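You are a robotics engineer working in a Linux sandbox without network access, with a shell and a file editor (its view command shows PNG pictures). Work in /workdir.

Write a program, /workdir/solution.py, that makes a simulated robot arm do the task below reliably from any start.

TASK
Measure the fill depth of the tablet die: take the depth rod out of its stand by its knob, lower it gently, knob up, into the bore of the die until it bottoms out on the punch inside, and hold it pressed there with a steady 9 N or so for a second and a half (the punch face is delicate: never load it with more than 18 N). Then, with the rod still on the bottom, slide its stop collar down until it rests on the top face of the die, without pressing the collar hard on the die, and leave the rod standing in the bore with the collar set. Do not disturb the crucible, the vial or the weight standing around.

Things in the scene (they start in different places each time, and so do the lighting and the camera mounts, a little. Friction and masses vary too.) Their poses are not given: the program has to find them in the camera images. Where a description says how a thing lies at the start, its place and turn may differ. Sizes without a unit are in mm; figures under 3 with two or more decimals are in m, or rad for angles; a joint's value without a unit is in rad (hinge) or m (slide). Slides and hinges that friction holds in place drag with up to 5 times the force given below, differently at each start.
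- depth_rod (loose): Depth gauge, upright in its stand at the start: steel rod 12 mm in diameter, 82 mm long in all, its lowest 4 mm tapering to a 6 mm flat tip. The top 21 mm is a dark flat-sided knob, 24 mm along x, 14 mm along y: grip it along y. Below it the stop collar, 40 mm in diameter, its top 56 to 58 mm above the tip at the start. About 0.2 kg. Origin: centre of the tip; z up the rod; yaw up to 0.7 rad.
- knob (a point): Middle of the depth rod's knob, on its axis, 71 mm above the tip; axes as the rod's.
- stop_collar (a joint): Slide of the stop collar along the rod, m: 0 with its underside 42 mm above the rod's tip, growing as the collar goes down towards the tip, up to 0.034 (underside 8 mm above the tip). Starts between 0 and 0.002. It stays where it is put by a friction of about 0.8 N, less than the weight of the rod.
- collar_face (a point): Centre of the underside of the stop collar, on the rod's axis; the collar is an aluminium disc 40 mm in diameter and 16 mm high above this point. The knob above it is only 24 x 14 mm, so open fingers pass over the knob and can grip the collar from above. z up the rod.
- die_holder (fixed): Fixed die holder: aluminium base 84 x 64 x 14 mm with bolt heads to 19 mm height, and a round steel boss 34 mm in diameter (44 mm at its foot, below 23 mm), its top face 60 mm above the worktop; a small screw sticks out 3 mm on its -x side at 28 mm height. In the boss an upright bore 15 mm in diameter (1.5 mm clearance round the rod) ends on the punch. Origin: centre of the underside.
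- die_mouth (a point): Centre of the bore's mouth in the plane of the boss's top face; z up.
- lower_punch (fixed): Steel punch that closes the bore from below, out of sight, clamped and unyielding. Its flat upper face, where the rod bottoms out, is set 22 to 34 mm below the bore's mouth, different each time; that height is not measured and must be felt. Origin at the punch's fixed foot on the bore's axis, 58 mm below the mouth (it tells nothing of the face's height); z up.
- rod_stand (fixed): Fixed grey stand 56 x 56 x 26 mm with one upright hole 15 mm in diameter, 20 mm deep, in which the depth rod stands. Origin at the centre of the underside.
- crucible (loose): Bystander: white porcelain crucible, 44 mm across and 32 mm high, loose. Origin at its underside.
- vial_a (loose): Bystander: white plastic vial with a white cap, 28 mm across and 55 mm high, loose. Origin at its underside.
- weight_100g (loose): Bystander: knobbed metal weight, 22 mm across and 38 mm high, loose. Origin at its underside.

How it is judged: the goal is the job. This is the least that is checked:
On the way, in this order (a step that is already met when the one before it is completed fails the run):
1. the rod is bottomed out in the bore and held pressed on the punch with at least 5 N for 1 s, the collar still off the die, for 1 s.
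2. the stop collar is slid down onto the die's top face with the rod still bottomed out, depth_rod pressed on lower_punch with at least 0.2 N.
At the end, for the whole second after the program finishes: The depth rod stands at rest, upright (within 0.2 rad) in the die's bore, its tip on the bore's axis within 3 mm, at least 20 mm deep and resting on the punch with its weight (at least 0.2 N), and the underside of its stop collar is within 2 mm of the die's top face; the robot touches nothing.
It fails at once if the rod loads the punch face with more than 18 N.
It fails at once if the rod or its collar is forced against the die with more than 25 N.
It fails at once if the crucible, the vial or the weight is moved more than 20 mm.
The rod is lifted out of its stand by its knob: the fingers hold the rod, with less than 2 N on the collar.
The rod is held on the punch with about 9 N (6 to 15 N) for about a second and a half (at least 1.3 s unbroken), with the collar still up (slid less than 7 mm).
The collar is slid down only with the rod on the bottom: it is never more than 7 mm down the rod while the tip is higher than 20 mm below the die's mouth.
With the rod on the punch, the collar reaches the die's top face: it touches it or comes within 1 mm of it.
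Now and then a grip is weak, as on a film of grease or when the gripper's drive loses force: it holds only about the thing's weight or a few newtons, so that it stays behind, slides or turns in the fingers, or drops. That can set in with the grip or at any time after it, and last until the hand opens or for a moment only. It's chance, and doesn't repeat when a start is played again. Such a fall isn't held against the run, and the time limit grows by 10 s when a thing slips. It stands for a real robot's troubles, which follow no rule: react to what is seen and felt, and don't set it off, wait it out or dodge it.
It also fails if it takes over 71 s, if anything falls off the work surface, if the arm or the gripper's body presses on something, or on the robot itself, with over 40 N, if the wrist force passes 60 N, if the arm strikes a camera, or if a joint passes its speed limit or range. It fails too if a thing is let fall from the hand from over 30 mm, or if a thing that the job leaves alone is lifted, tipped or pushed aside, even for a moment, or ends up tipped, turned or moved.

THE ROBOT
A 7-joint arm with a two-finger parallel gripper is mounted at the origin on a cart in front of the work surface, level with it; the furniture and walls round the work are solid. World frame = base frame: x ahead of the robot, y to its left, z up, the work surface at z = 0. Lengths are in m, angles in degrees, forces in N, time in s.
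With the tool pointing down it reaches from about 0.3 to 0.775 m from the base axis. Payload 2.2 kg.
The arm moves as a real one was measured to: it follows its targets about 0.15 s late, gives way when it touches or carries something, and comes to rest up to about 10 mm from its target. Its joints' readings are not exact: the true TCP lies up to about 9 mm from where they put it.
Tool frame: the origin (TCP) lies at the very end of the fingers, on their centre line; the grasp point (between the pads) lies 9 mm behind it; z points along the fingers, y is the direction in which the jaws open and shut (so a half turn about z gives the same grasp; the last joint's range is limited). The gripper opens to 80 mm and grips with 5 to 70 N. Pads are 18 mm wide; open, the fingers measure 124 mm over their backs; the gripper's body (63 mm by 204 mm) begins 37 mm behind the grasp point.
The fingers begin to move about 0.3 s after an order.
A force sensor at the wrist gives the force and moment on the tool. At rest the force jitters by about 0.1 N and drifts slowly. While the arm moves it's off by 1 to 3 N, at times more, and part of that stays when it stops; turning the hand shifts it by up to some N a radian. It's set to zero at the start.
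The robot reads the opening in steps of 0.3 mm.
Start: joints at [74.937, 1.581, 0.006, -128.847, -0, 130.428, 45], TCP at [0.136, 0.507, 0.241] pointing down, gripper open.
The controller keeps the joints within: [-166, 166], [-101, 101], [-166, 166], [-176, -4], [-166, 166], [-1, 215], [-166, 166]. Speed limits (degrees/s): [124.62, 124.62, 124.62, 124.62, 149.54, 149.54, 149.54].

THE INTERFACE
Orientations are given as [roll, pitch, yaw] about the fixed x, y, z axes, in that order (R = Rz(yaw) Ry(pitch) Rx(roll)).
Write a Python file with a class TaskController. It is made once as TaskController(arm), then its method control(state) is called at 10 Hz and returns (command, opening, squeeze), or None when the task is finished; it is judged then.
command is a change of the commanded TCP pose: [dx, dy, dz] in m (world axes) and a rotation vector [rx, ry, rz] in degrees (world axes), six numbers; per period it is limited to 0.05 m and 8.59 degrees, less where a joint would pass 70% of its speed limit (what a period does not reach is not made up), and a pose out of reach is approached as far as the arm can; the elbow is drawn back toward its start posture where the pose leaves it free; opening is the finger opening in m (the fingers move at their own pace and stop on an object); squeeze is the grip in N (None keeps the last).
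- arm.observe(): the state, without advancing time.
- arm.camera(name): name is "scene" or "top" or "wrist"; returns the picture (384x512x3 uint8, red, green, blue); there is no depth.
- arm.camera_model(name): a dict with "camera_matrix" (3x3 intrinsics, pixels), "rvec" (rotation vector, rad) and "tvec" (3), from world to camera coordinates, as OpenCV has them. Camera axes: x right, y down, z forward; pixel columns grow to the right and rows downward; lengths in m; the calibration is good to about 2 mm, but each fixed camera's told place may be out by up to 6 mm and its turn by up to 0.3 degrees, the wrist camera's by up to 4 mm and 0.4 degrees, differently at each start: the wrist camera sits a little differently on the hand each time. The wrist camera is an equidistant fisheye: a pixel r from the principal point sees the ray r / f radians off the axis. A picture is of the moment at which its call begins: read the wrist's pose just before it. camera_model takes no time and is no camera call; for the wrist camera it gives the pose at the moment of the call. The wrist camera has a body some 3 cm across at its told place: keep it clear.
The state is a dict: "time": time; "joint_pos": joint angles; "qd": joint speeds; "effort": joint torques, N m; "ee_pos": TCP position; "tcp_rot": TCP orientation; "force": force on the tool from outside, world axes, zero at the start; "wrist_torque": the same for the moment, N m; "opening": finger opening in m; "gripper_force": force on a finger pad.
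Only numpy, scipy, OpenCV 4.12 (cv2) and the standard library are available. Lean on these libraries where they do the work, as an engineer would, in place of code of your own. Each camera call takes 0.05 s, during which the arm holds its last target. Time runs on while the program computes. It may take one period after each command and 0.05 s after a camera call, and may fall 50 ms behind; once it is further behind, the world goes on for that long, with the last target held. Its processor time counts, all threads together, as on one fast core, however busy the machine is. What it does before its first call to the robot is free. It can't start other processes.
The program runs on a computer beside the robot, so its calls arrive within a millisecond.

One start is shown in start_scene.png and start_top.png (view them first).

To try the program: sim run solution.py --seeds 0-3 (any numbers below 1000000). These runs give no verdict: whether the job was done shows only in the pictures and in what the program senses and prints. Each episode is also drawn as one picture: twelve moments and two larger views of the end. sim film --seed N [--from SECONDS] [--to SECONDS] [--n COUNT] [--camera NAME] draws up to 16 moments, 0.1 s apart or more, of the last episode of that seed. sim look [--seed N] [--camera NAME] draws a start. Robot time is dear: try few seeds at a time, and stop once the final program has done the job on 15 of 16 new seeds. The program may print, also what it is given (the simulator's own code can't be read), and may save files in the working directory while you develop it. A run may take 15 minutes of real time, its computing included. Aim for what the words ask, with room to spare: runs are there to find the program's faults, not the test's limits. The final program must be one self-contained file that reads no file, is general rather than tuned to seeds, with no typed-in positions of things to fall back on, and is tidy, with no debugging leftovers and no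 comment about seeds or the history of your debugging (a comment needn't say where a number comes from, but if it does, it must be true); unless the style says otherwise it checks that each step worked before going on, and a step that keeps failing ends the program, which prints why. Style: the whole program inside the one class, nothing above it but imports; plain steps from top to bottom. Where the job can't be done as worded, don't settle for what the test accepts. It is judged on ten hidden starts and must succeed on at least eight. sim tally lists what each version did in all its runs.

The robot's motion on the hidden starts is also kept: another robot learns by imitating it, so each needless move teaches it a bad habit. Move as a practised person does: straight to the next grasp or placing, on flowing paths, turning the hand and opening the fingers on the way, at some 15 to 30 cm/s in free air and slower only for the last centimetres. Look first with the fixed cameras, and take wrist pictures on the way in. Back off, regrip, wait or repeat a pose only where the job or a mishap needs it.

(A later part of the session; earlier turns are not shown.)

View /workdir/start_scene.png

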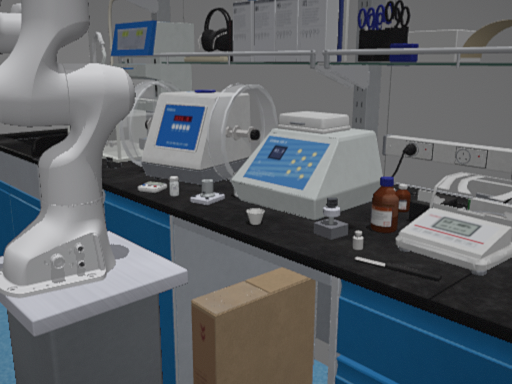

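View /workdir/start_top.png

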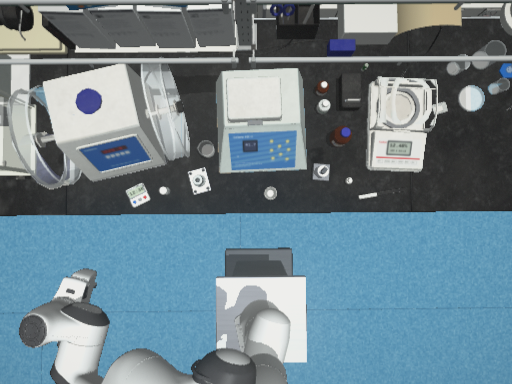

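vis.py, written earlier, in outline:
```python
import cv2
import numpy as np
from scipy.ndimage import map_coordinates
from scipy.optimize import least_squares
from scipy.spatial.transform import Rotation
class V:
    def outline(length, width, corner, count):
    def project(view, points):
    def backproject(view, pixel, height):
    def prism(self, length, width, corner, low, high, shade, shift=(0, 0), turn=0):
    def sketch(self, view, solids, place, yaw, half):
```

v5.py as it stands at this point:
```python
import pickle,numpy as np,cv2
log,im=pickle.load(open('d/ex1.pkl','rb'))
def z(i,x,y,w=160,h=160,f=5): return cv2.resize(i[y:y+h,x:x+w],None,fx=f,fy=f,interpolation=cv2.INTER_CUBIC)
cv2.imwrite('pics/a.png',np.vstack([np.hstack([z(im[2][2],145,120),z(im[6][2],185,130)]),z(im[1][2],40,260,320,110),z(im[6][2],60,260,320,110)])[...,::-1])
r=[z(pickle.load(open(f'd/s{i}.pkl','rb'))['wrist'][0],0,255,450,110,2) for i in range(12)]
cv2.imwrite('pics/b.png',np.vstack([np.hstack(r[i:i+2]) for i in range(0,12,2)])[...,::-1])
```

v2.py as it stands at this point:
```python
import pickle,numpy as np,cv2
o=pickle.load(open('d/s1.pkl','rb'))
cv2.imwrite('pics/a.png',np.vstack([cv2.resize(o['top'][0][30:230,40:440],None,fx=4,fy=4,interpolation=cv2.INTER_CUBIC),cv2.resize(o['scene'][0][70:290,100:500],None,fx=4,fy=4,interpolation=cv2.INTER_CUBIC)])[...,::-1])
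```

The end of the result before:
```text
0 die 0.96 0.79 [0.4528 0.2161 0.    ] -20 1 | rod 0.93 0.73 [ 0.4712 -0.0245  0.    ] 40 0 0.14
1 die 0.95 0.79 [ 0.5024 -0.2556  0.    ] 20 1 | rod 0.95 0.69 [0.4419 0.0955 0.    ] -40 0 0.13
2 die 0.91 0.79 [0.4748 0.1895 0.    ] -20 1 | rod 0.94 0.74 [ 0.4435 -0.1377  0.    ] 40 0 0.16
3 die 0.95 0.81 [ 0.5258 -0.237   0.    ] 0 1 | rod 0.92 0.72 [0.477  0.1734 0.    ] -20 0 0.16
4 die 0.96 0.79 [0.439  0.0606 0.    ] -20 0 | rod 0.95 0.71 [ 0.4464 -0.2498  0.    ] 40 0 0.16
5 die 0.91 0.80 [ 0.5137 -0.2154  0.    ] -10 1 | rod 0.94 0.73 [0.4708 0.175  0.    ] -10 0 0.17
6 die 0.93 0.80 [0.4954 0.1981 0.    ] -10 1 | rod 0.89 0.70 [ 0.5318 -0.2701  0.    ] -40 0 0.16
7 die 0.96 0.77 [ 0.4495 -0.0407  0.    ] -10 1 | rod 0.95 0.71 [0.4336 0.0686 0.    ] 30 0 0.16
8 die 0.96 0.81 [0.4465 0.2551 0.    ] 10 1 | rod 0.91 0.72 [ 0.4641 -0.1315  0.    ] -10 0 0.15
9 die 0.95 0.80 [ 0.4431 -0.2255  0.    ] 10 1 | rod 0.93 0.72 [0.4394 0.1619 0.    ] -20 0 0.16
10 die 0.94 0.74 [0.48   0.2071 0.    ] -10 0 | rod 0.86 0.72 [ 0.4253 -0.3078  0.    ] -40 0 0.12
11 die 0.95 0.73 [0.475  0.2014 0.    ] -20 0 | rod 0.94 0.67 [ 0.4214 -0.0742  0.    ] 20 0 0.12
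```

```bash
cd /workdir; cat >> vis.py <<'E'

    def slopes(self, image):
        grey = np.log(cv2.cvtColor(image, cv2.COLOR_RGB2GRAY).astype(np.float32) + 20)
        grey = cv2.GaussianBlur(grey, (0, 0), 0.7)
        return np.dstack([cv2.Sobel(grey, cv2.CV_32F, 1, 0, scale=1 / 8), cv2.Sobel(grey, cv2.CV_32F, 0, 1, scale=1 / 8)])

    def edge_pixels(self, view, points, tangents):
        pixels, ahead = np.split(self.project(view, np.r_[points, points + 1e-4 * tangents]), 2)
        normals = (ahead - pixels)[:, ::-1] * [1, -1]
        return pixels, normals / np.linalg.norm(normals, axis=1, keepdims=True)

    def contrast(self, view, pixels, normals, polarity):
        slope = cv2.remap(view["slopes"], pixels.astype(np.float32), None, cv2.INTER_LINEAR)
        across = slope[..., 0] * normals[:, :1] + slope[..., 1] * normals[:, 1:]
        along = slope[..., 0] * normals[:, 1:] - slope[..., 1] * normals[:, :1]
        return np.where(polarity[:, None] == 0, np.abs(across), across * polarity[:, None]) - 0.5*np.abs(along)

    def snap(self, view, points, tangents, polarity, reach):
        pixels, normals = self.edge_pixels(view, points, tangents)
        steps = np.arange(-reach, reach + 0.01, 0.25)
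        c = self.contrast(view, pixels[:, None] + steps[:, None] * normals[:, None], normals, polarity)
        best = c.argmax(axis=1)
        strength = c.max(axis=1)
        good = (best > 0) & (best < len(steps) - 1) & (strength > 0.015)
        return pixels + steps[best, None] * normals, normals, good*np.tanh(strength/.05)
E
cat > t2.py <<'E'
from vis import *
import pickle,time
np.set_printoptions(precision=2,suppress=True,linewidth=200)
v=V()
def mk(st,m,im):
    w=dict(m,fisheye=True,slopes=v.slopes(im),im=im);w['R']=Rotation.from_euler('xyz',st['tcp_rot'],degrees=True);w['p']=st['ee_pos'];w['op']=st['opening'];return w
def pads(op,g):
    xf,xb,th,h,=g[:4]
    P=[];T=[];S=[]
    for side in (-1,1):
        a=side*op/2;b=side*(op/2+th)
        c=np.array([[xf,a,0],[xf,b,0],[xf,b,-h],[xb,b,-h],[xb,a,-h]])
        for p,q in zip(c,c[1:]):
            u=np.linspace(.25,.75,6)[:,None];P.append(p+u*(q-p));T.append(np.tile((q-p)/np.linalg.norm(q-p),(6,1)));S.append(np.full(6,side))
    return np.vstack(P),np.vstack(T),np.concatenate(S)
def coarse(w,P,T,S,r):
    px,n=v.edge_pixels(w,P,T)
    sh=np.mgrid[-r:r+1,-r:r+1].reshape(2,-1).T
    sc=np.tanh(v.contrast(w,px[:,None]+sh,n,S)/.05).mean(0)
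    return sh[sc.argmax()],sc.max()
if __name__=='__main__':
    W=[];seed=[]
    for i in range(12):
        o=pickle.load(open(f'd/s{i}.pkl','rb'));W.append(mk(o['st'],o['wrist'][1],o['wrist'][0]));seed.append(i)
    log,im=pickle.load(open('d/ex1.pkl','rb'))
    for k in (1,2,3): W.append(mk(*im[k]));seed.append(1)
    x=np.r_[9,-9,8,18,np.zeros(36)]*1e-3
    def pts(x,k):
        P,T,S=pads(W[k]['op'],x[:4]);return W[k]['R'].apply(P+x[4+3*seed[k]:7+3*seed[k]])+W[k]['p'],W[k]['R'].apply(T),S
    for k in range(12):
        sh,sc=coarse(W[k],*pts(x,k),14);x[4+3*k:7+3*k]=[-sh[1]*.0004*.8,sh[0]*.0004,sh[1]*-.0004*.6];print(sh,sc)
    for reach in (6,4,3,2,2):
        sn=[v.snap(W[k],*pts(x,k),reach) for k in range(len(W))]
        f=lambda x:np.concatenate([((v.project(W[k],pts(x,k)[0])-s[0])*s[1]).sum(1)*s[2] for k,s in enumerate(sn)]+[(x[4:]/.01),[(x[0]+x[1])*1e4]])
        r=least_squares(f,x,loss='cauchy',f_scale=.5,x_scale=1e-3);x=r.x;print(x[:4]*1e3,np.std(r.fun))
    print(x[4:].reshape(-1,3)*1e3, x[4:].reshape(-1,3).mean(0)*1e3)
    out=[]
    for k in (0,2,11,12):
        im=cv2.resize(W[k]['im'],None,fx=4,fy=4,interpolation=cv2.INTER_CUBIC)
        for p in v.project(W[k],pts(x,k)[0]): cv2.circle(im,tuple(np.int32(np.round(p*4+1.5))),2,(255,0,0),-1)
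        out.append(im[1040:1400,240:1600])
    cv2.imwrite('pics/a.png',np.vstack(out)[...,::-1])
E
python3 t2.py
```

View /workdir/pics/a.png

```text
[2 8] 0.7485002697126218
[-8  5] 0.7083423064413991
[0 6] 0.5606583625415434
[-1  2] 0.6806956375538281
[ 0 -5] 0.5541265172171173
[ 1 -6] 0.6993297644229656
[1 6] 0.515126723072601
[-3  3] 0.6978543914761149
[-5  4] 0.6891314984532042
[2 2] 0.6559962050743068
[-7 10] 0.4930531238846218
[ 1 13] 0.4571937651886732
[ 9.34 -9.34  7.69 12.32] 0.6117382467477683
[ 9.32 -9.32  7.72 12.25] 0.6412615067972036
[ 9.35 -9.35  7.69 12.14] 0.5811709169830607
[ 9.32 -9.32  7.65 12.17] 0.4959026546298266
[ 9.34 -9.34  7.68 12.17] 0.48971429116815474
[[-2.03  1.11 -7.28]
 [-1.37 -3.26 -6.9 ]
 [-3.   -0.04 -5.69]
 [ 0.26 -0.24 -7.64]
 [ 0.2  -0.42 -2.74]
 [ 2.53  0.49 -4.14]
 [ 0.29  0.85 -9.08]
 [-0.04 -1.5  -6.86]
 [-0.91 -2.01 -6.74]
 [-0.04  1.14 -7.17]
 [-2.53 -2.8  -4.34]
 [-3.36  0.53 -4.83]] [-0.83 -0.51 -6.12]
```

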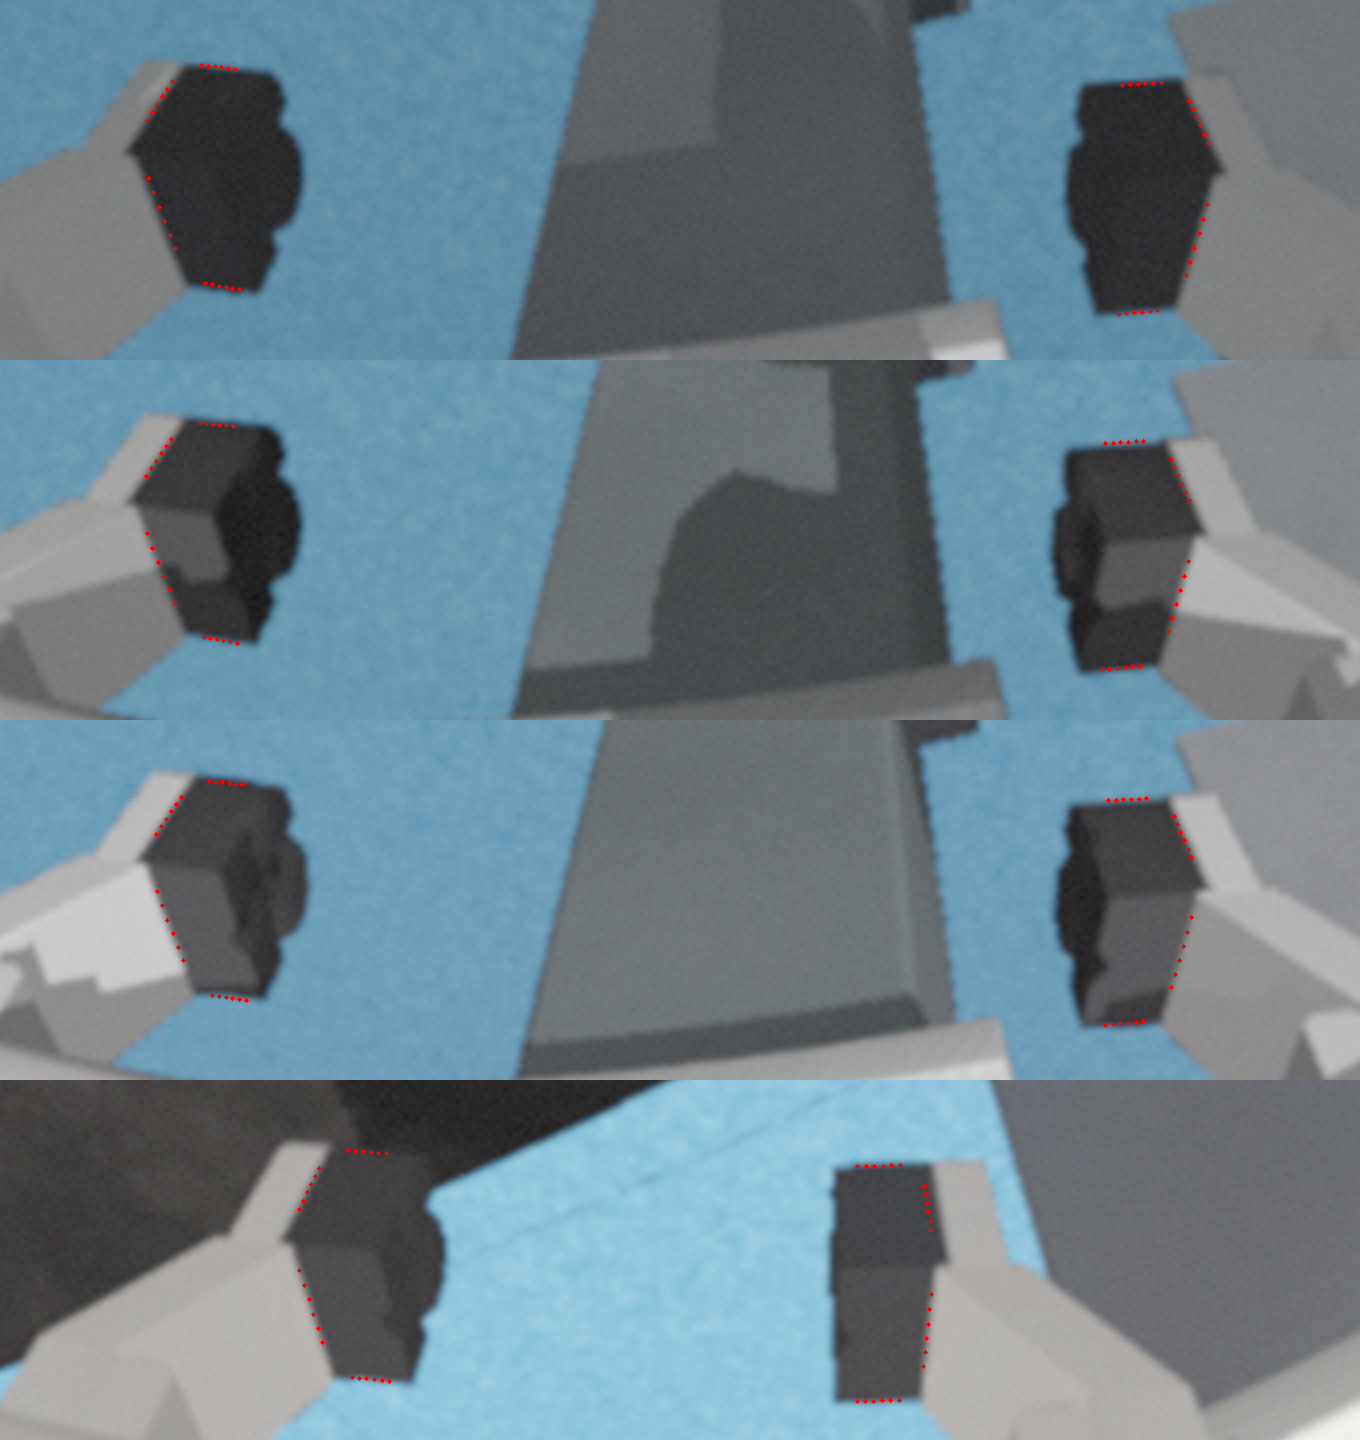

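```bash
cd /workdir; python3 - <<'E'
import re
s=open('vis.py').read()
s=s.replace("np.log(cv2.cvtColor(image, cv2.COLOR_RGB2GRAY).astype(np.float32) + 20)","cv2.cvtColor(image, cv2.COLOR_RGB2GRAY).astype(np.float32) / 120")
open('vis.py','w').write(s)
s=open('t2.py').read()
s=s.replace("xf,xb,th,h,=g[:4]","xf,t1,t2,t3,t4,h,z0,xb=g[:8]")
s=s.replace("""        a=side*op/2;b=side*(op/2+th)
        c=np.array([[xf,a,0],[xf,b,0],[xf,b,-h],[xb,b,-h],[xb,a,-h]])
        for p,q in zip(c,c[1:]):
""","""        c=np.array([[[xf,0,z0],[xf,t1,z0]],[[xf,t1,z0],[xf,t2,-h]],[[xf,t3,-h],[xb,t4,-h]],[[xb,t4,-h],[xb,0,-h]]])
        c=(c+[0,op/2,0])*[1,side,1]
        for p,q in c:
""")
s=s.replace("np.r_[9,-9,8,18,np.zeros(36)]","np.r_[9,8,8,8,8,17,0,-9,np.zeros(72)]")
s=s.replace("P,T,S=pads(W[k]['op'],x[:4]);return W[k]['R'].apply(P+x[4+3*seed[k]:7+3*seed[k]])","P,T,S=pads(W[k]['op'],x[:8]);e=x[8+6*seed[k]:14+6*seed[k]];c=np.array([.0751,.0118,-.0925]);return W[k]['R'].apply(Rotation.from_rotvec(e[3:]).apply(P-c)+c+e[:3])")
s=s.replace("x[4+3*k:7+3*k]=","x[8+6*k:11+6*k]=").replace("[(x[4:]/.01),[(x[0]+x[1])*1e4]]","[(x[8:]/np.tile([.008]*3+[.008]*3,12)),(x[:8]-np.r_[9,8,8,8,8,17,0,-9]*1e-3)/.003]")
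s=s.replace("print(x[:4]*1e3","print(x[:8]*1e3").replace("x[4:].reshape(-1,3)","x[8:].reshape(-1,6)").replace("(6,4,3,2,2)","(6,5,4,3,2,2)")
open('t2.py','w').write(s)
E
python3 t2.py
```

View /workdir/pics/a.png

```text
[2 8] 0.734521370100797
[-7  7] 0.7619452908386549
[0 7] 0.7400104884841405
[0 8] 0.5980450904401297
[-1 -4] 0.6757468136503961
[ 2 -6] 0.6852659972544756
[-3 10] 0.594478204385274
[-3  7] 0.6635191924522825
[-5  6] 0.7161844656083135
[1 7] 0.6307908492006816
[-9  9] 0.5297804052551857
[1 7] 0.6443335038592694
[ 7.58  9.    9.1   7.71  7.7  17.49 -2.71 -9.26] 0.2573806070846934
[ 7.48  9.13  9.16  7.71  7.75 17.45 -2.63 -9.28] 0.28346727800259747
[ 7.48  9.15  9.18  7.76  7.73 17.44 -2.61 -9.29] 0.28170696996731615
[ 7.48  9.12  9.17  7.73  7.72 17.46 -2.63 -9.26] 0.28606020500000734
[ 7.5   9.13  9.18  7.78  7.73 17.43 -2.64 -9.31] 0.28645567771036967
[ 7.45  9.14  9.18  7.74  7.73 17.45 -2.59 -9.27] 0.28402259393142365
[[-1.98  1.18 -2.06  5.08 -0.65 -1.54]
 [-1.55 -3.41 -1.55 -0.01 -0.21 -1.35]
 [-3.22  0.76 -0.46  1.6   0.13  8.74]
 [ 0.31 -0.07 -2.49  2.64 -0.2   0.9 ]
 [ 0.39 -0.16  2.38  4.17  0.26 -0.54]
 [ 2.44  0.74  1.13  0.81 -0.01  3.96]
 [ 0.15  0.47 -3.72  1.54 -0.19 -3.36]
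 [-0.04 -1.78 -1.69  0.49 -0.22 -0.55]
 [-1.03 -1.41 -1.61  0.11  0.02  8.06]
 [-0.13  0.96 -1.9  -1.02 -0.16  1.12]
 [-2.56 -2.96  0.83  2.09  0.06 -2.11]
 [-3.48  0.88  0.43 -1.22 -0.46  7.22]] [-0.89 -0.4  -0.89  1.36 -0.14  1.71]
```

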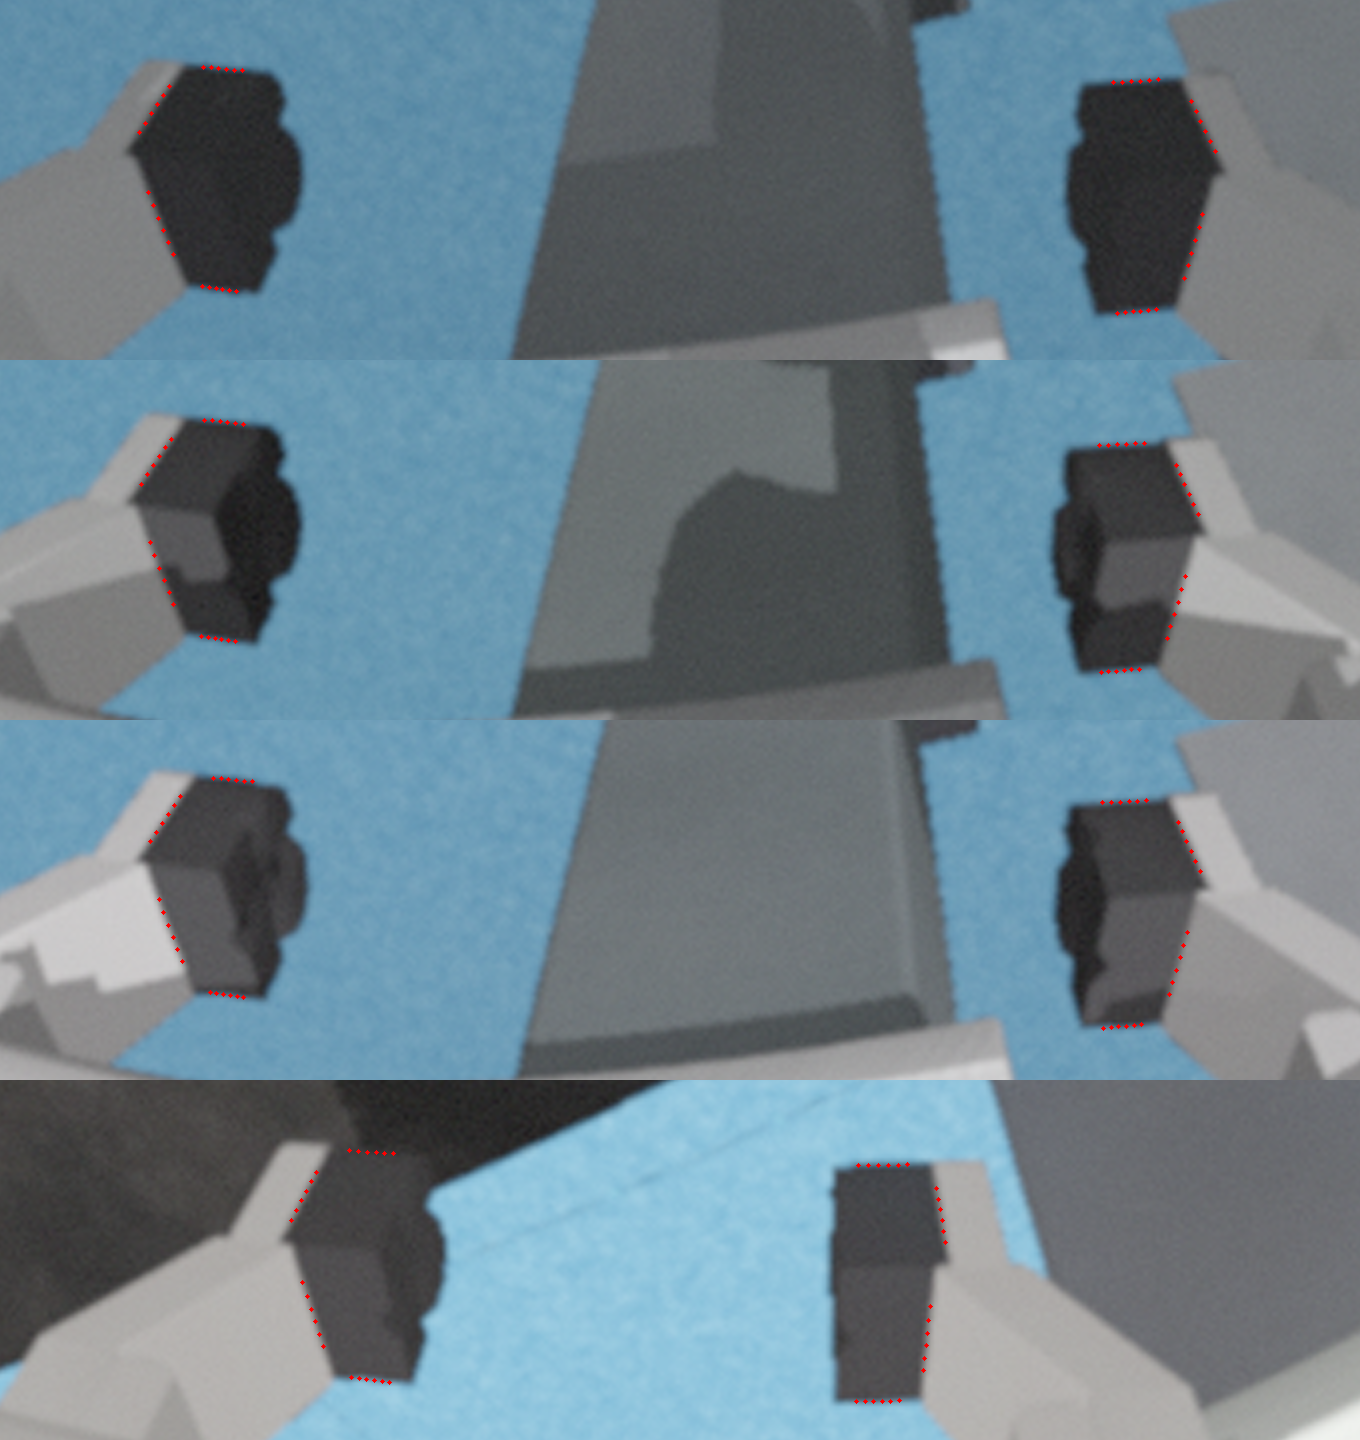

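```bash
cd /workdir; cat >> vis.py <<'E'

    def fit(self, view, edges, place, turn, spread, sweep=0, spins=(0,)):
        """Fit a thing's pose to the edges in a wrist picture. spread: 6 prior sigmas."""
        def posed(x):
            return place + x[:3], Rotation.from_rotvec(x[3:]) * turn
        x = np.zeros(6)
        if sweep:
            shifts = np.mgrid[-sweep:sweep + 1:2, -sweep:sweep + 1:2].reshape(2, -1).T
            best = -1
            for spin in spins:
                trial = Rotation.from_rotvec([0, 0, spin]) * turn
                points, tangents, polarity = edges(view, place, trial)
                pixels, normals = self.edge_pixels(view, trial.apply(points) + place, trial.apply(tangents))
                score = np.tanh(self.contrast(view, pixels[:, None] + shifts, normals, polarity) / 0.05).mean(axis=0)
                if score.max() > best:
                    best, shift, x[5] = score.max(), shifts[score.argmax()], spin
            seen = self.project(view, place + np.r_[np.zeros((1, 3)), 1e-3 * np.eye(3)])
            x[:3] = spread[:3]*(np.linalg.pinv((seen[1:] - seen[0]).T * 1e3*spread[:3]) @ shift)
        for reach in (5, 3, 2):
            at, rot = posed(x)
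            points, tangents, polarity = edges(view, at, rot)
            targets, normals, weight = self.snap(view, rot.apply(points) + at, rot.apply(tangents), polarity, reach)
            def misfit(x):
                at, rot = posed(x)
                return weight * ((self.project(view, rot.apply(points) + at) - targets) * normals).sum(axis=1)
            result = least_squares(lambda x: np.r_[misfit(x), 0.5 * x / spread], x, x_scale=spread, loss="soft_l1", f_scale=0.3, max_nfev=5)
            x = result.x
        error = np.abs(result.fun[:-6])
        self.dbg=(view,posed(x)[1].apply(points)+posed(x)[0],targets,weight,error)
        return *posed(x), np.mean((weight > 0) & (error < 0.8*weight))

    def rim(self, shape, z, polarity, shift=(0, 0)):
        points, normals = shape
        return points + [*shift, z], np.cross([0, 0, 1], normals), np.full(len(points), polarity)

    def gather(self, parts):
        return [np.concatenate(c) for c in zip(*parts)]

    def facing(self, shape, eye):
        return ((eye - shape[0]) * shape[1]).sum(axis=1) > 0

    def hidden(self, view, points, covers):
        mask = np.zeros(view["slopes"].shape[:2], np.uint8)
        for cover in covers:
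            cv2.fillConvexPoly(mask, cv2.convexHull(np.int32(np.round(self.project(view, cover)))), 1)
        mask = cv2.dilate(mask, np.ones((5, 5)))
        return cv2.remap(mask, self.project(view, points)[None].astype(np.float32), None, cv2.INTER_NEAREST, borderValue=1)[0] > 0
E
cat > t3.py <<'E'
from t2 import *
import sys
log,im=pickle.load(open('d/ex1.pkl','rb'))
def mk2(st,m,i,off):
    w=mk(st,m,i);R=cv2.Rodrigues(m['rvec'])[0];w['tvec']=m['tvec']+R@w['R'].apply(off);w['eye']=-R.T@w['tvec'];return w
W=[mk2(*i,np.array([-1.55,-3.41,-1.55])*1e-3) for i in im]
def sub(e,k): return [a[k] for a in e]
def die_parts(w,at,rot,g):
    eye=rot.inv().apply(w['eye']-at)
    L,Wd,bx,by,br,R,rb,Rf,zt=g
    plate=v.outline(L,Wd,.003,70);f=v.facing(plate,eye)
    parts=[sub(v.rim(plate,zt,1),~f),sub(v.rim(plate,0,1),f)]
    bolt=v.outline(2*br,2*br,br,10)
    for a in(-1,1):
        for b in(-1,1):
            e=v.rim(bolt,.019,-1,(a*bx,b*by));e[0][v.facing(bolt,eye-[a*bx,b*by,0]),2]=.014;parts.append(e)
    low=v.gather(parts)
    boss=v.prism(.036,.036,.018,.014,.06,0)[0].reshape(-1,3)
    low=sub(low,~v.hidden(w,rot.apply(low[0])+at,[rot.apply(boss)+at]))
    return v.gather([low,v.rim(v.outline(2*R,2*R,R,32),.06,0),v.rim(v.outline(2*rb,2*rb,rb,24),.06,-1)])
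def draw(d,half=90,f=4):
    w,P,T,wt,err=d
    im=cv2.resize(w['im'],None,fx=f,fy=f,interpolation=cv2.INTER_CUBIC);px=v.project(w,P)
    for p,a,e in zip(px,wt,err): cv2.circle(im,tuple(np.int32(np.round(p*f+(f-1)/2))),2,(0,200,0) if a>0 and e<.8*a else (255,0,0),-1)
    return cv2.getRectSubPix(im,(2*half*f,)*2,tuple(map(float,px.mean(0)*f)))
def rod_parts(w,at,rot,R=.0198):
    eye=rot.inv().apply(w['eye']-at)
    c=v.outline(2*R,2*R,R,56);k=v.outline(.024,.014,.003,40);f=v.facing(k,eye)
    e=v.gather([v.rim(c,0,1)])
    knob=v.prism(.024,.014,.003,.004,.025,0)[0].reshape(-1,3)
    e=sub(e,~v.hidden(w,rot.apply(e[0])+at,[rot.apply(knob)+at]))
    kk=v.gather([sub(v.rim(k,.004,-1),f),sub(v.rim(k,.025,0),~f)])
    return v.gather([e,kk])
if __name__=='__main__':
  out=[]
  g=np.array([84,64,33,23,4.5,17,7.5,22,14])*1e-3
  for k in (4,5,6,7):
    t=time.time()
    at,rot,q=v.fit(W[k],lambda w,a,r:die_parts(w,a,r,g),np.array([.5024,-.2556,0]),Rotation.from_euler('z',20,degrees=True),np.array([.01,.01,.006,.01,.01,.1]),24)
    print(at*1e3,(at+rot.apply([0,0,.06]))*1e3,rot.as_euler('xyz',degrees=True),q,time.time()-t);out.append(draw(v.dbg,90,3))
  for k in (0,1,2,3):
    t=time.time()
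    at,rot,q=v.fit(W[k],rod_parts,np.array([.4419,.0955,.063]),Rotation.from_euler('z',-40,degrees=True),np.array([.01,.01,.006,.01,.01,.2]),24)
    print(at*1e3,rot.as_euler('xyz',degrees=True),q,time.time()-t);out.append(draw(v.dbg,54,5))
  cv2.imwrite('pics/a.png',np.vstack([np.hstack(out[:4]),np.hstack(out[4:])])[...,::-1])
E
python3 t3.py
```

View /workdir/pics/a.png

```text
[ 507.34 -270.73    1.66] [ 506.82 -269.67   61.64] [-1.11 -0.17 17.61] 0.8407643312101911 0.03234291076660156
[ 507.29 -270.5     1.89] [ 506.88 -269.39   61.88] [-1.13 -0.06 17.5 ] 0.8187919463087249 0.025383710861206055
[ 507.63 -269.55    2.41] [ 507.22 -268.88   62.4 ] [-0.73 -0.17 17.58] 0.6985294117647058 0.018732786178588867
[ 507.61 -269.36    2.3 ] [ 507.2  -268.65   62.29] [-0.76 -0.16 17.63] 0.6544117647058824 0.018110036849975586
[450.5   87.13  65.53] [  0.29   2.77 -40.02] 0.813953488372093 0.014135122299194336
[450.26  87.86  65.37] [  0.64   1.89 -39.63] 0.7906976744186046 0.014592409133911133
[450.    88.18  65.27] [  0.68   1.53 -38.27] 0.7093023255813954 0.014155149459838867
[450.42  87.36  65.59] [ -0.03   2.13 -40.2 ] 0.7790697674418605 0.015108823776245117
```

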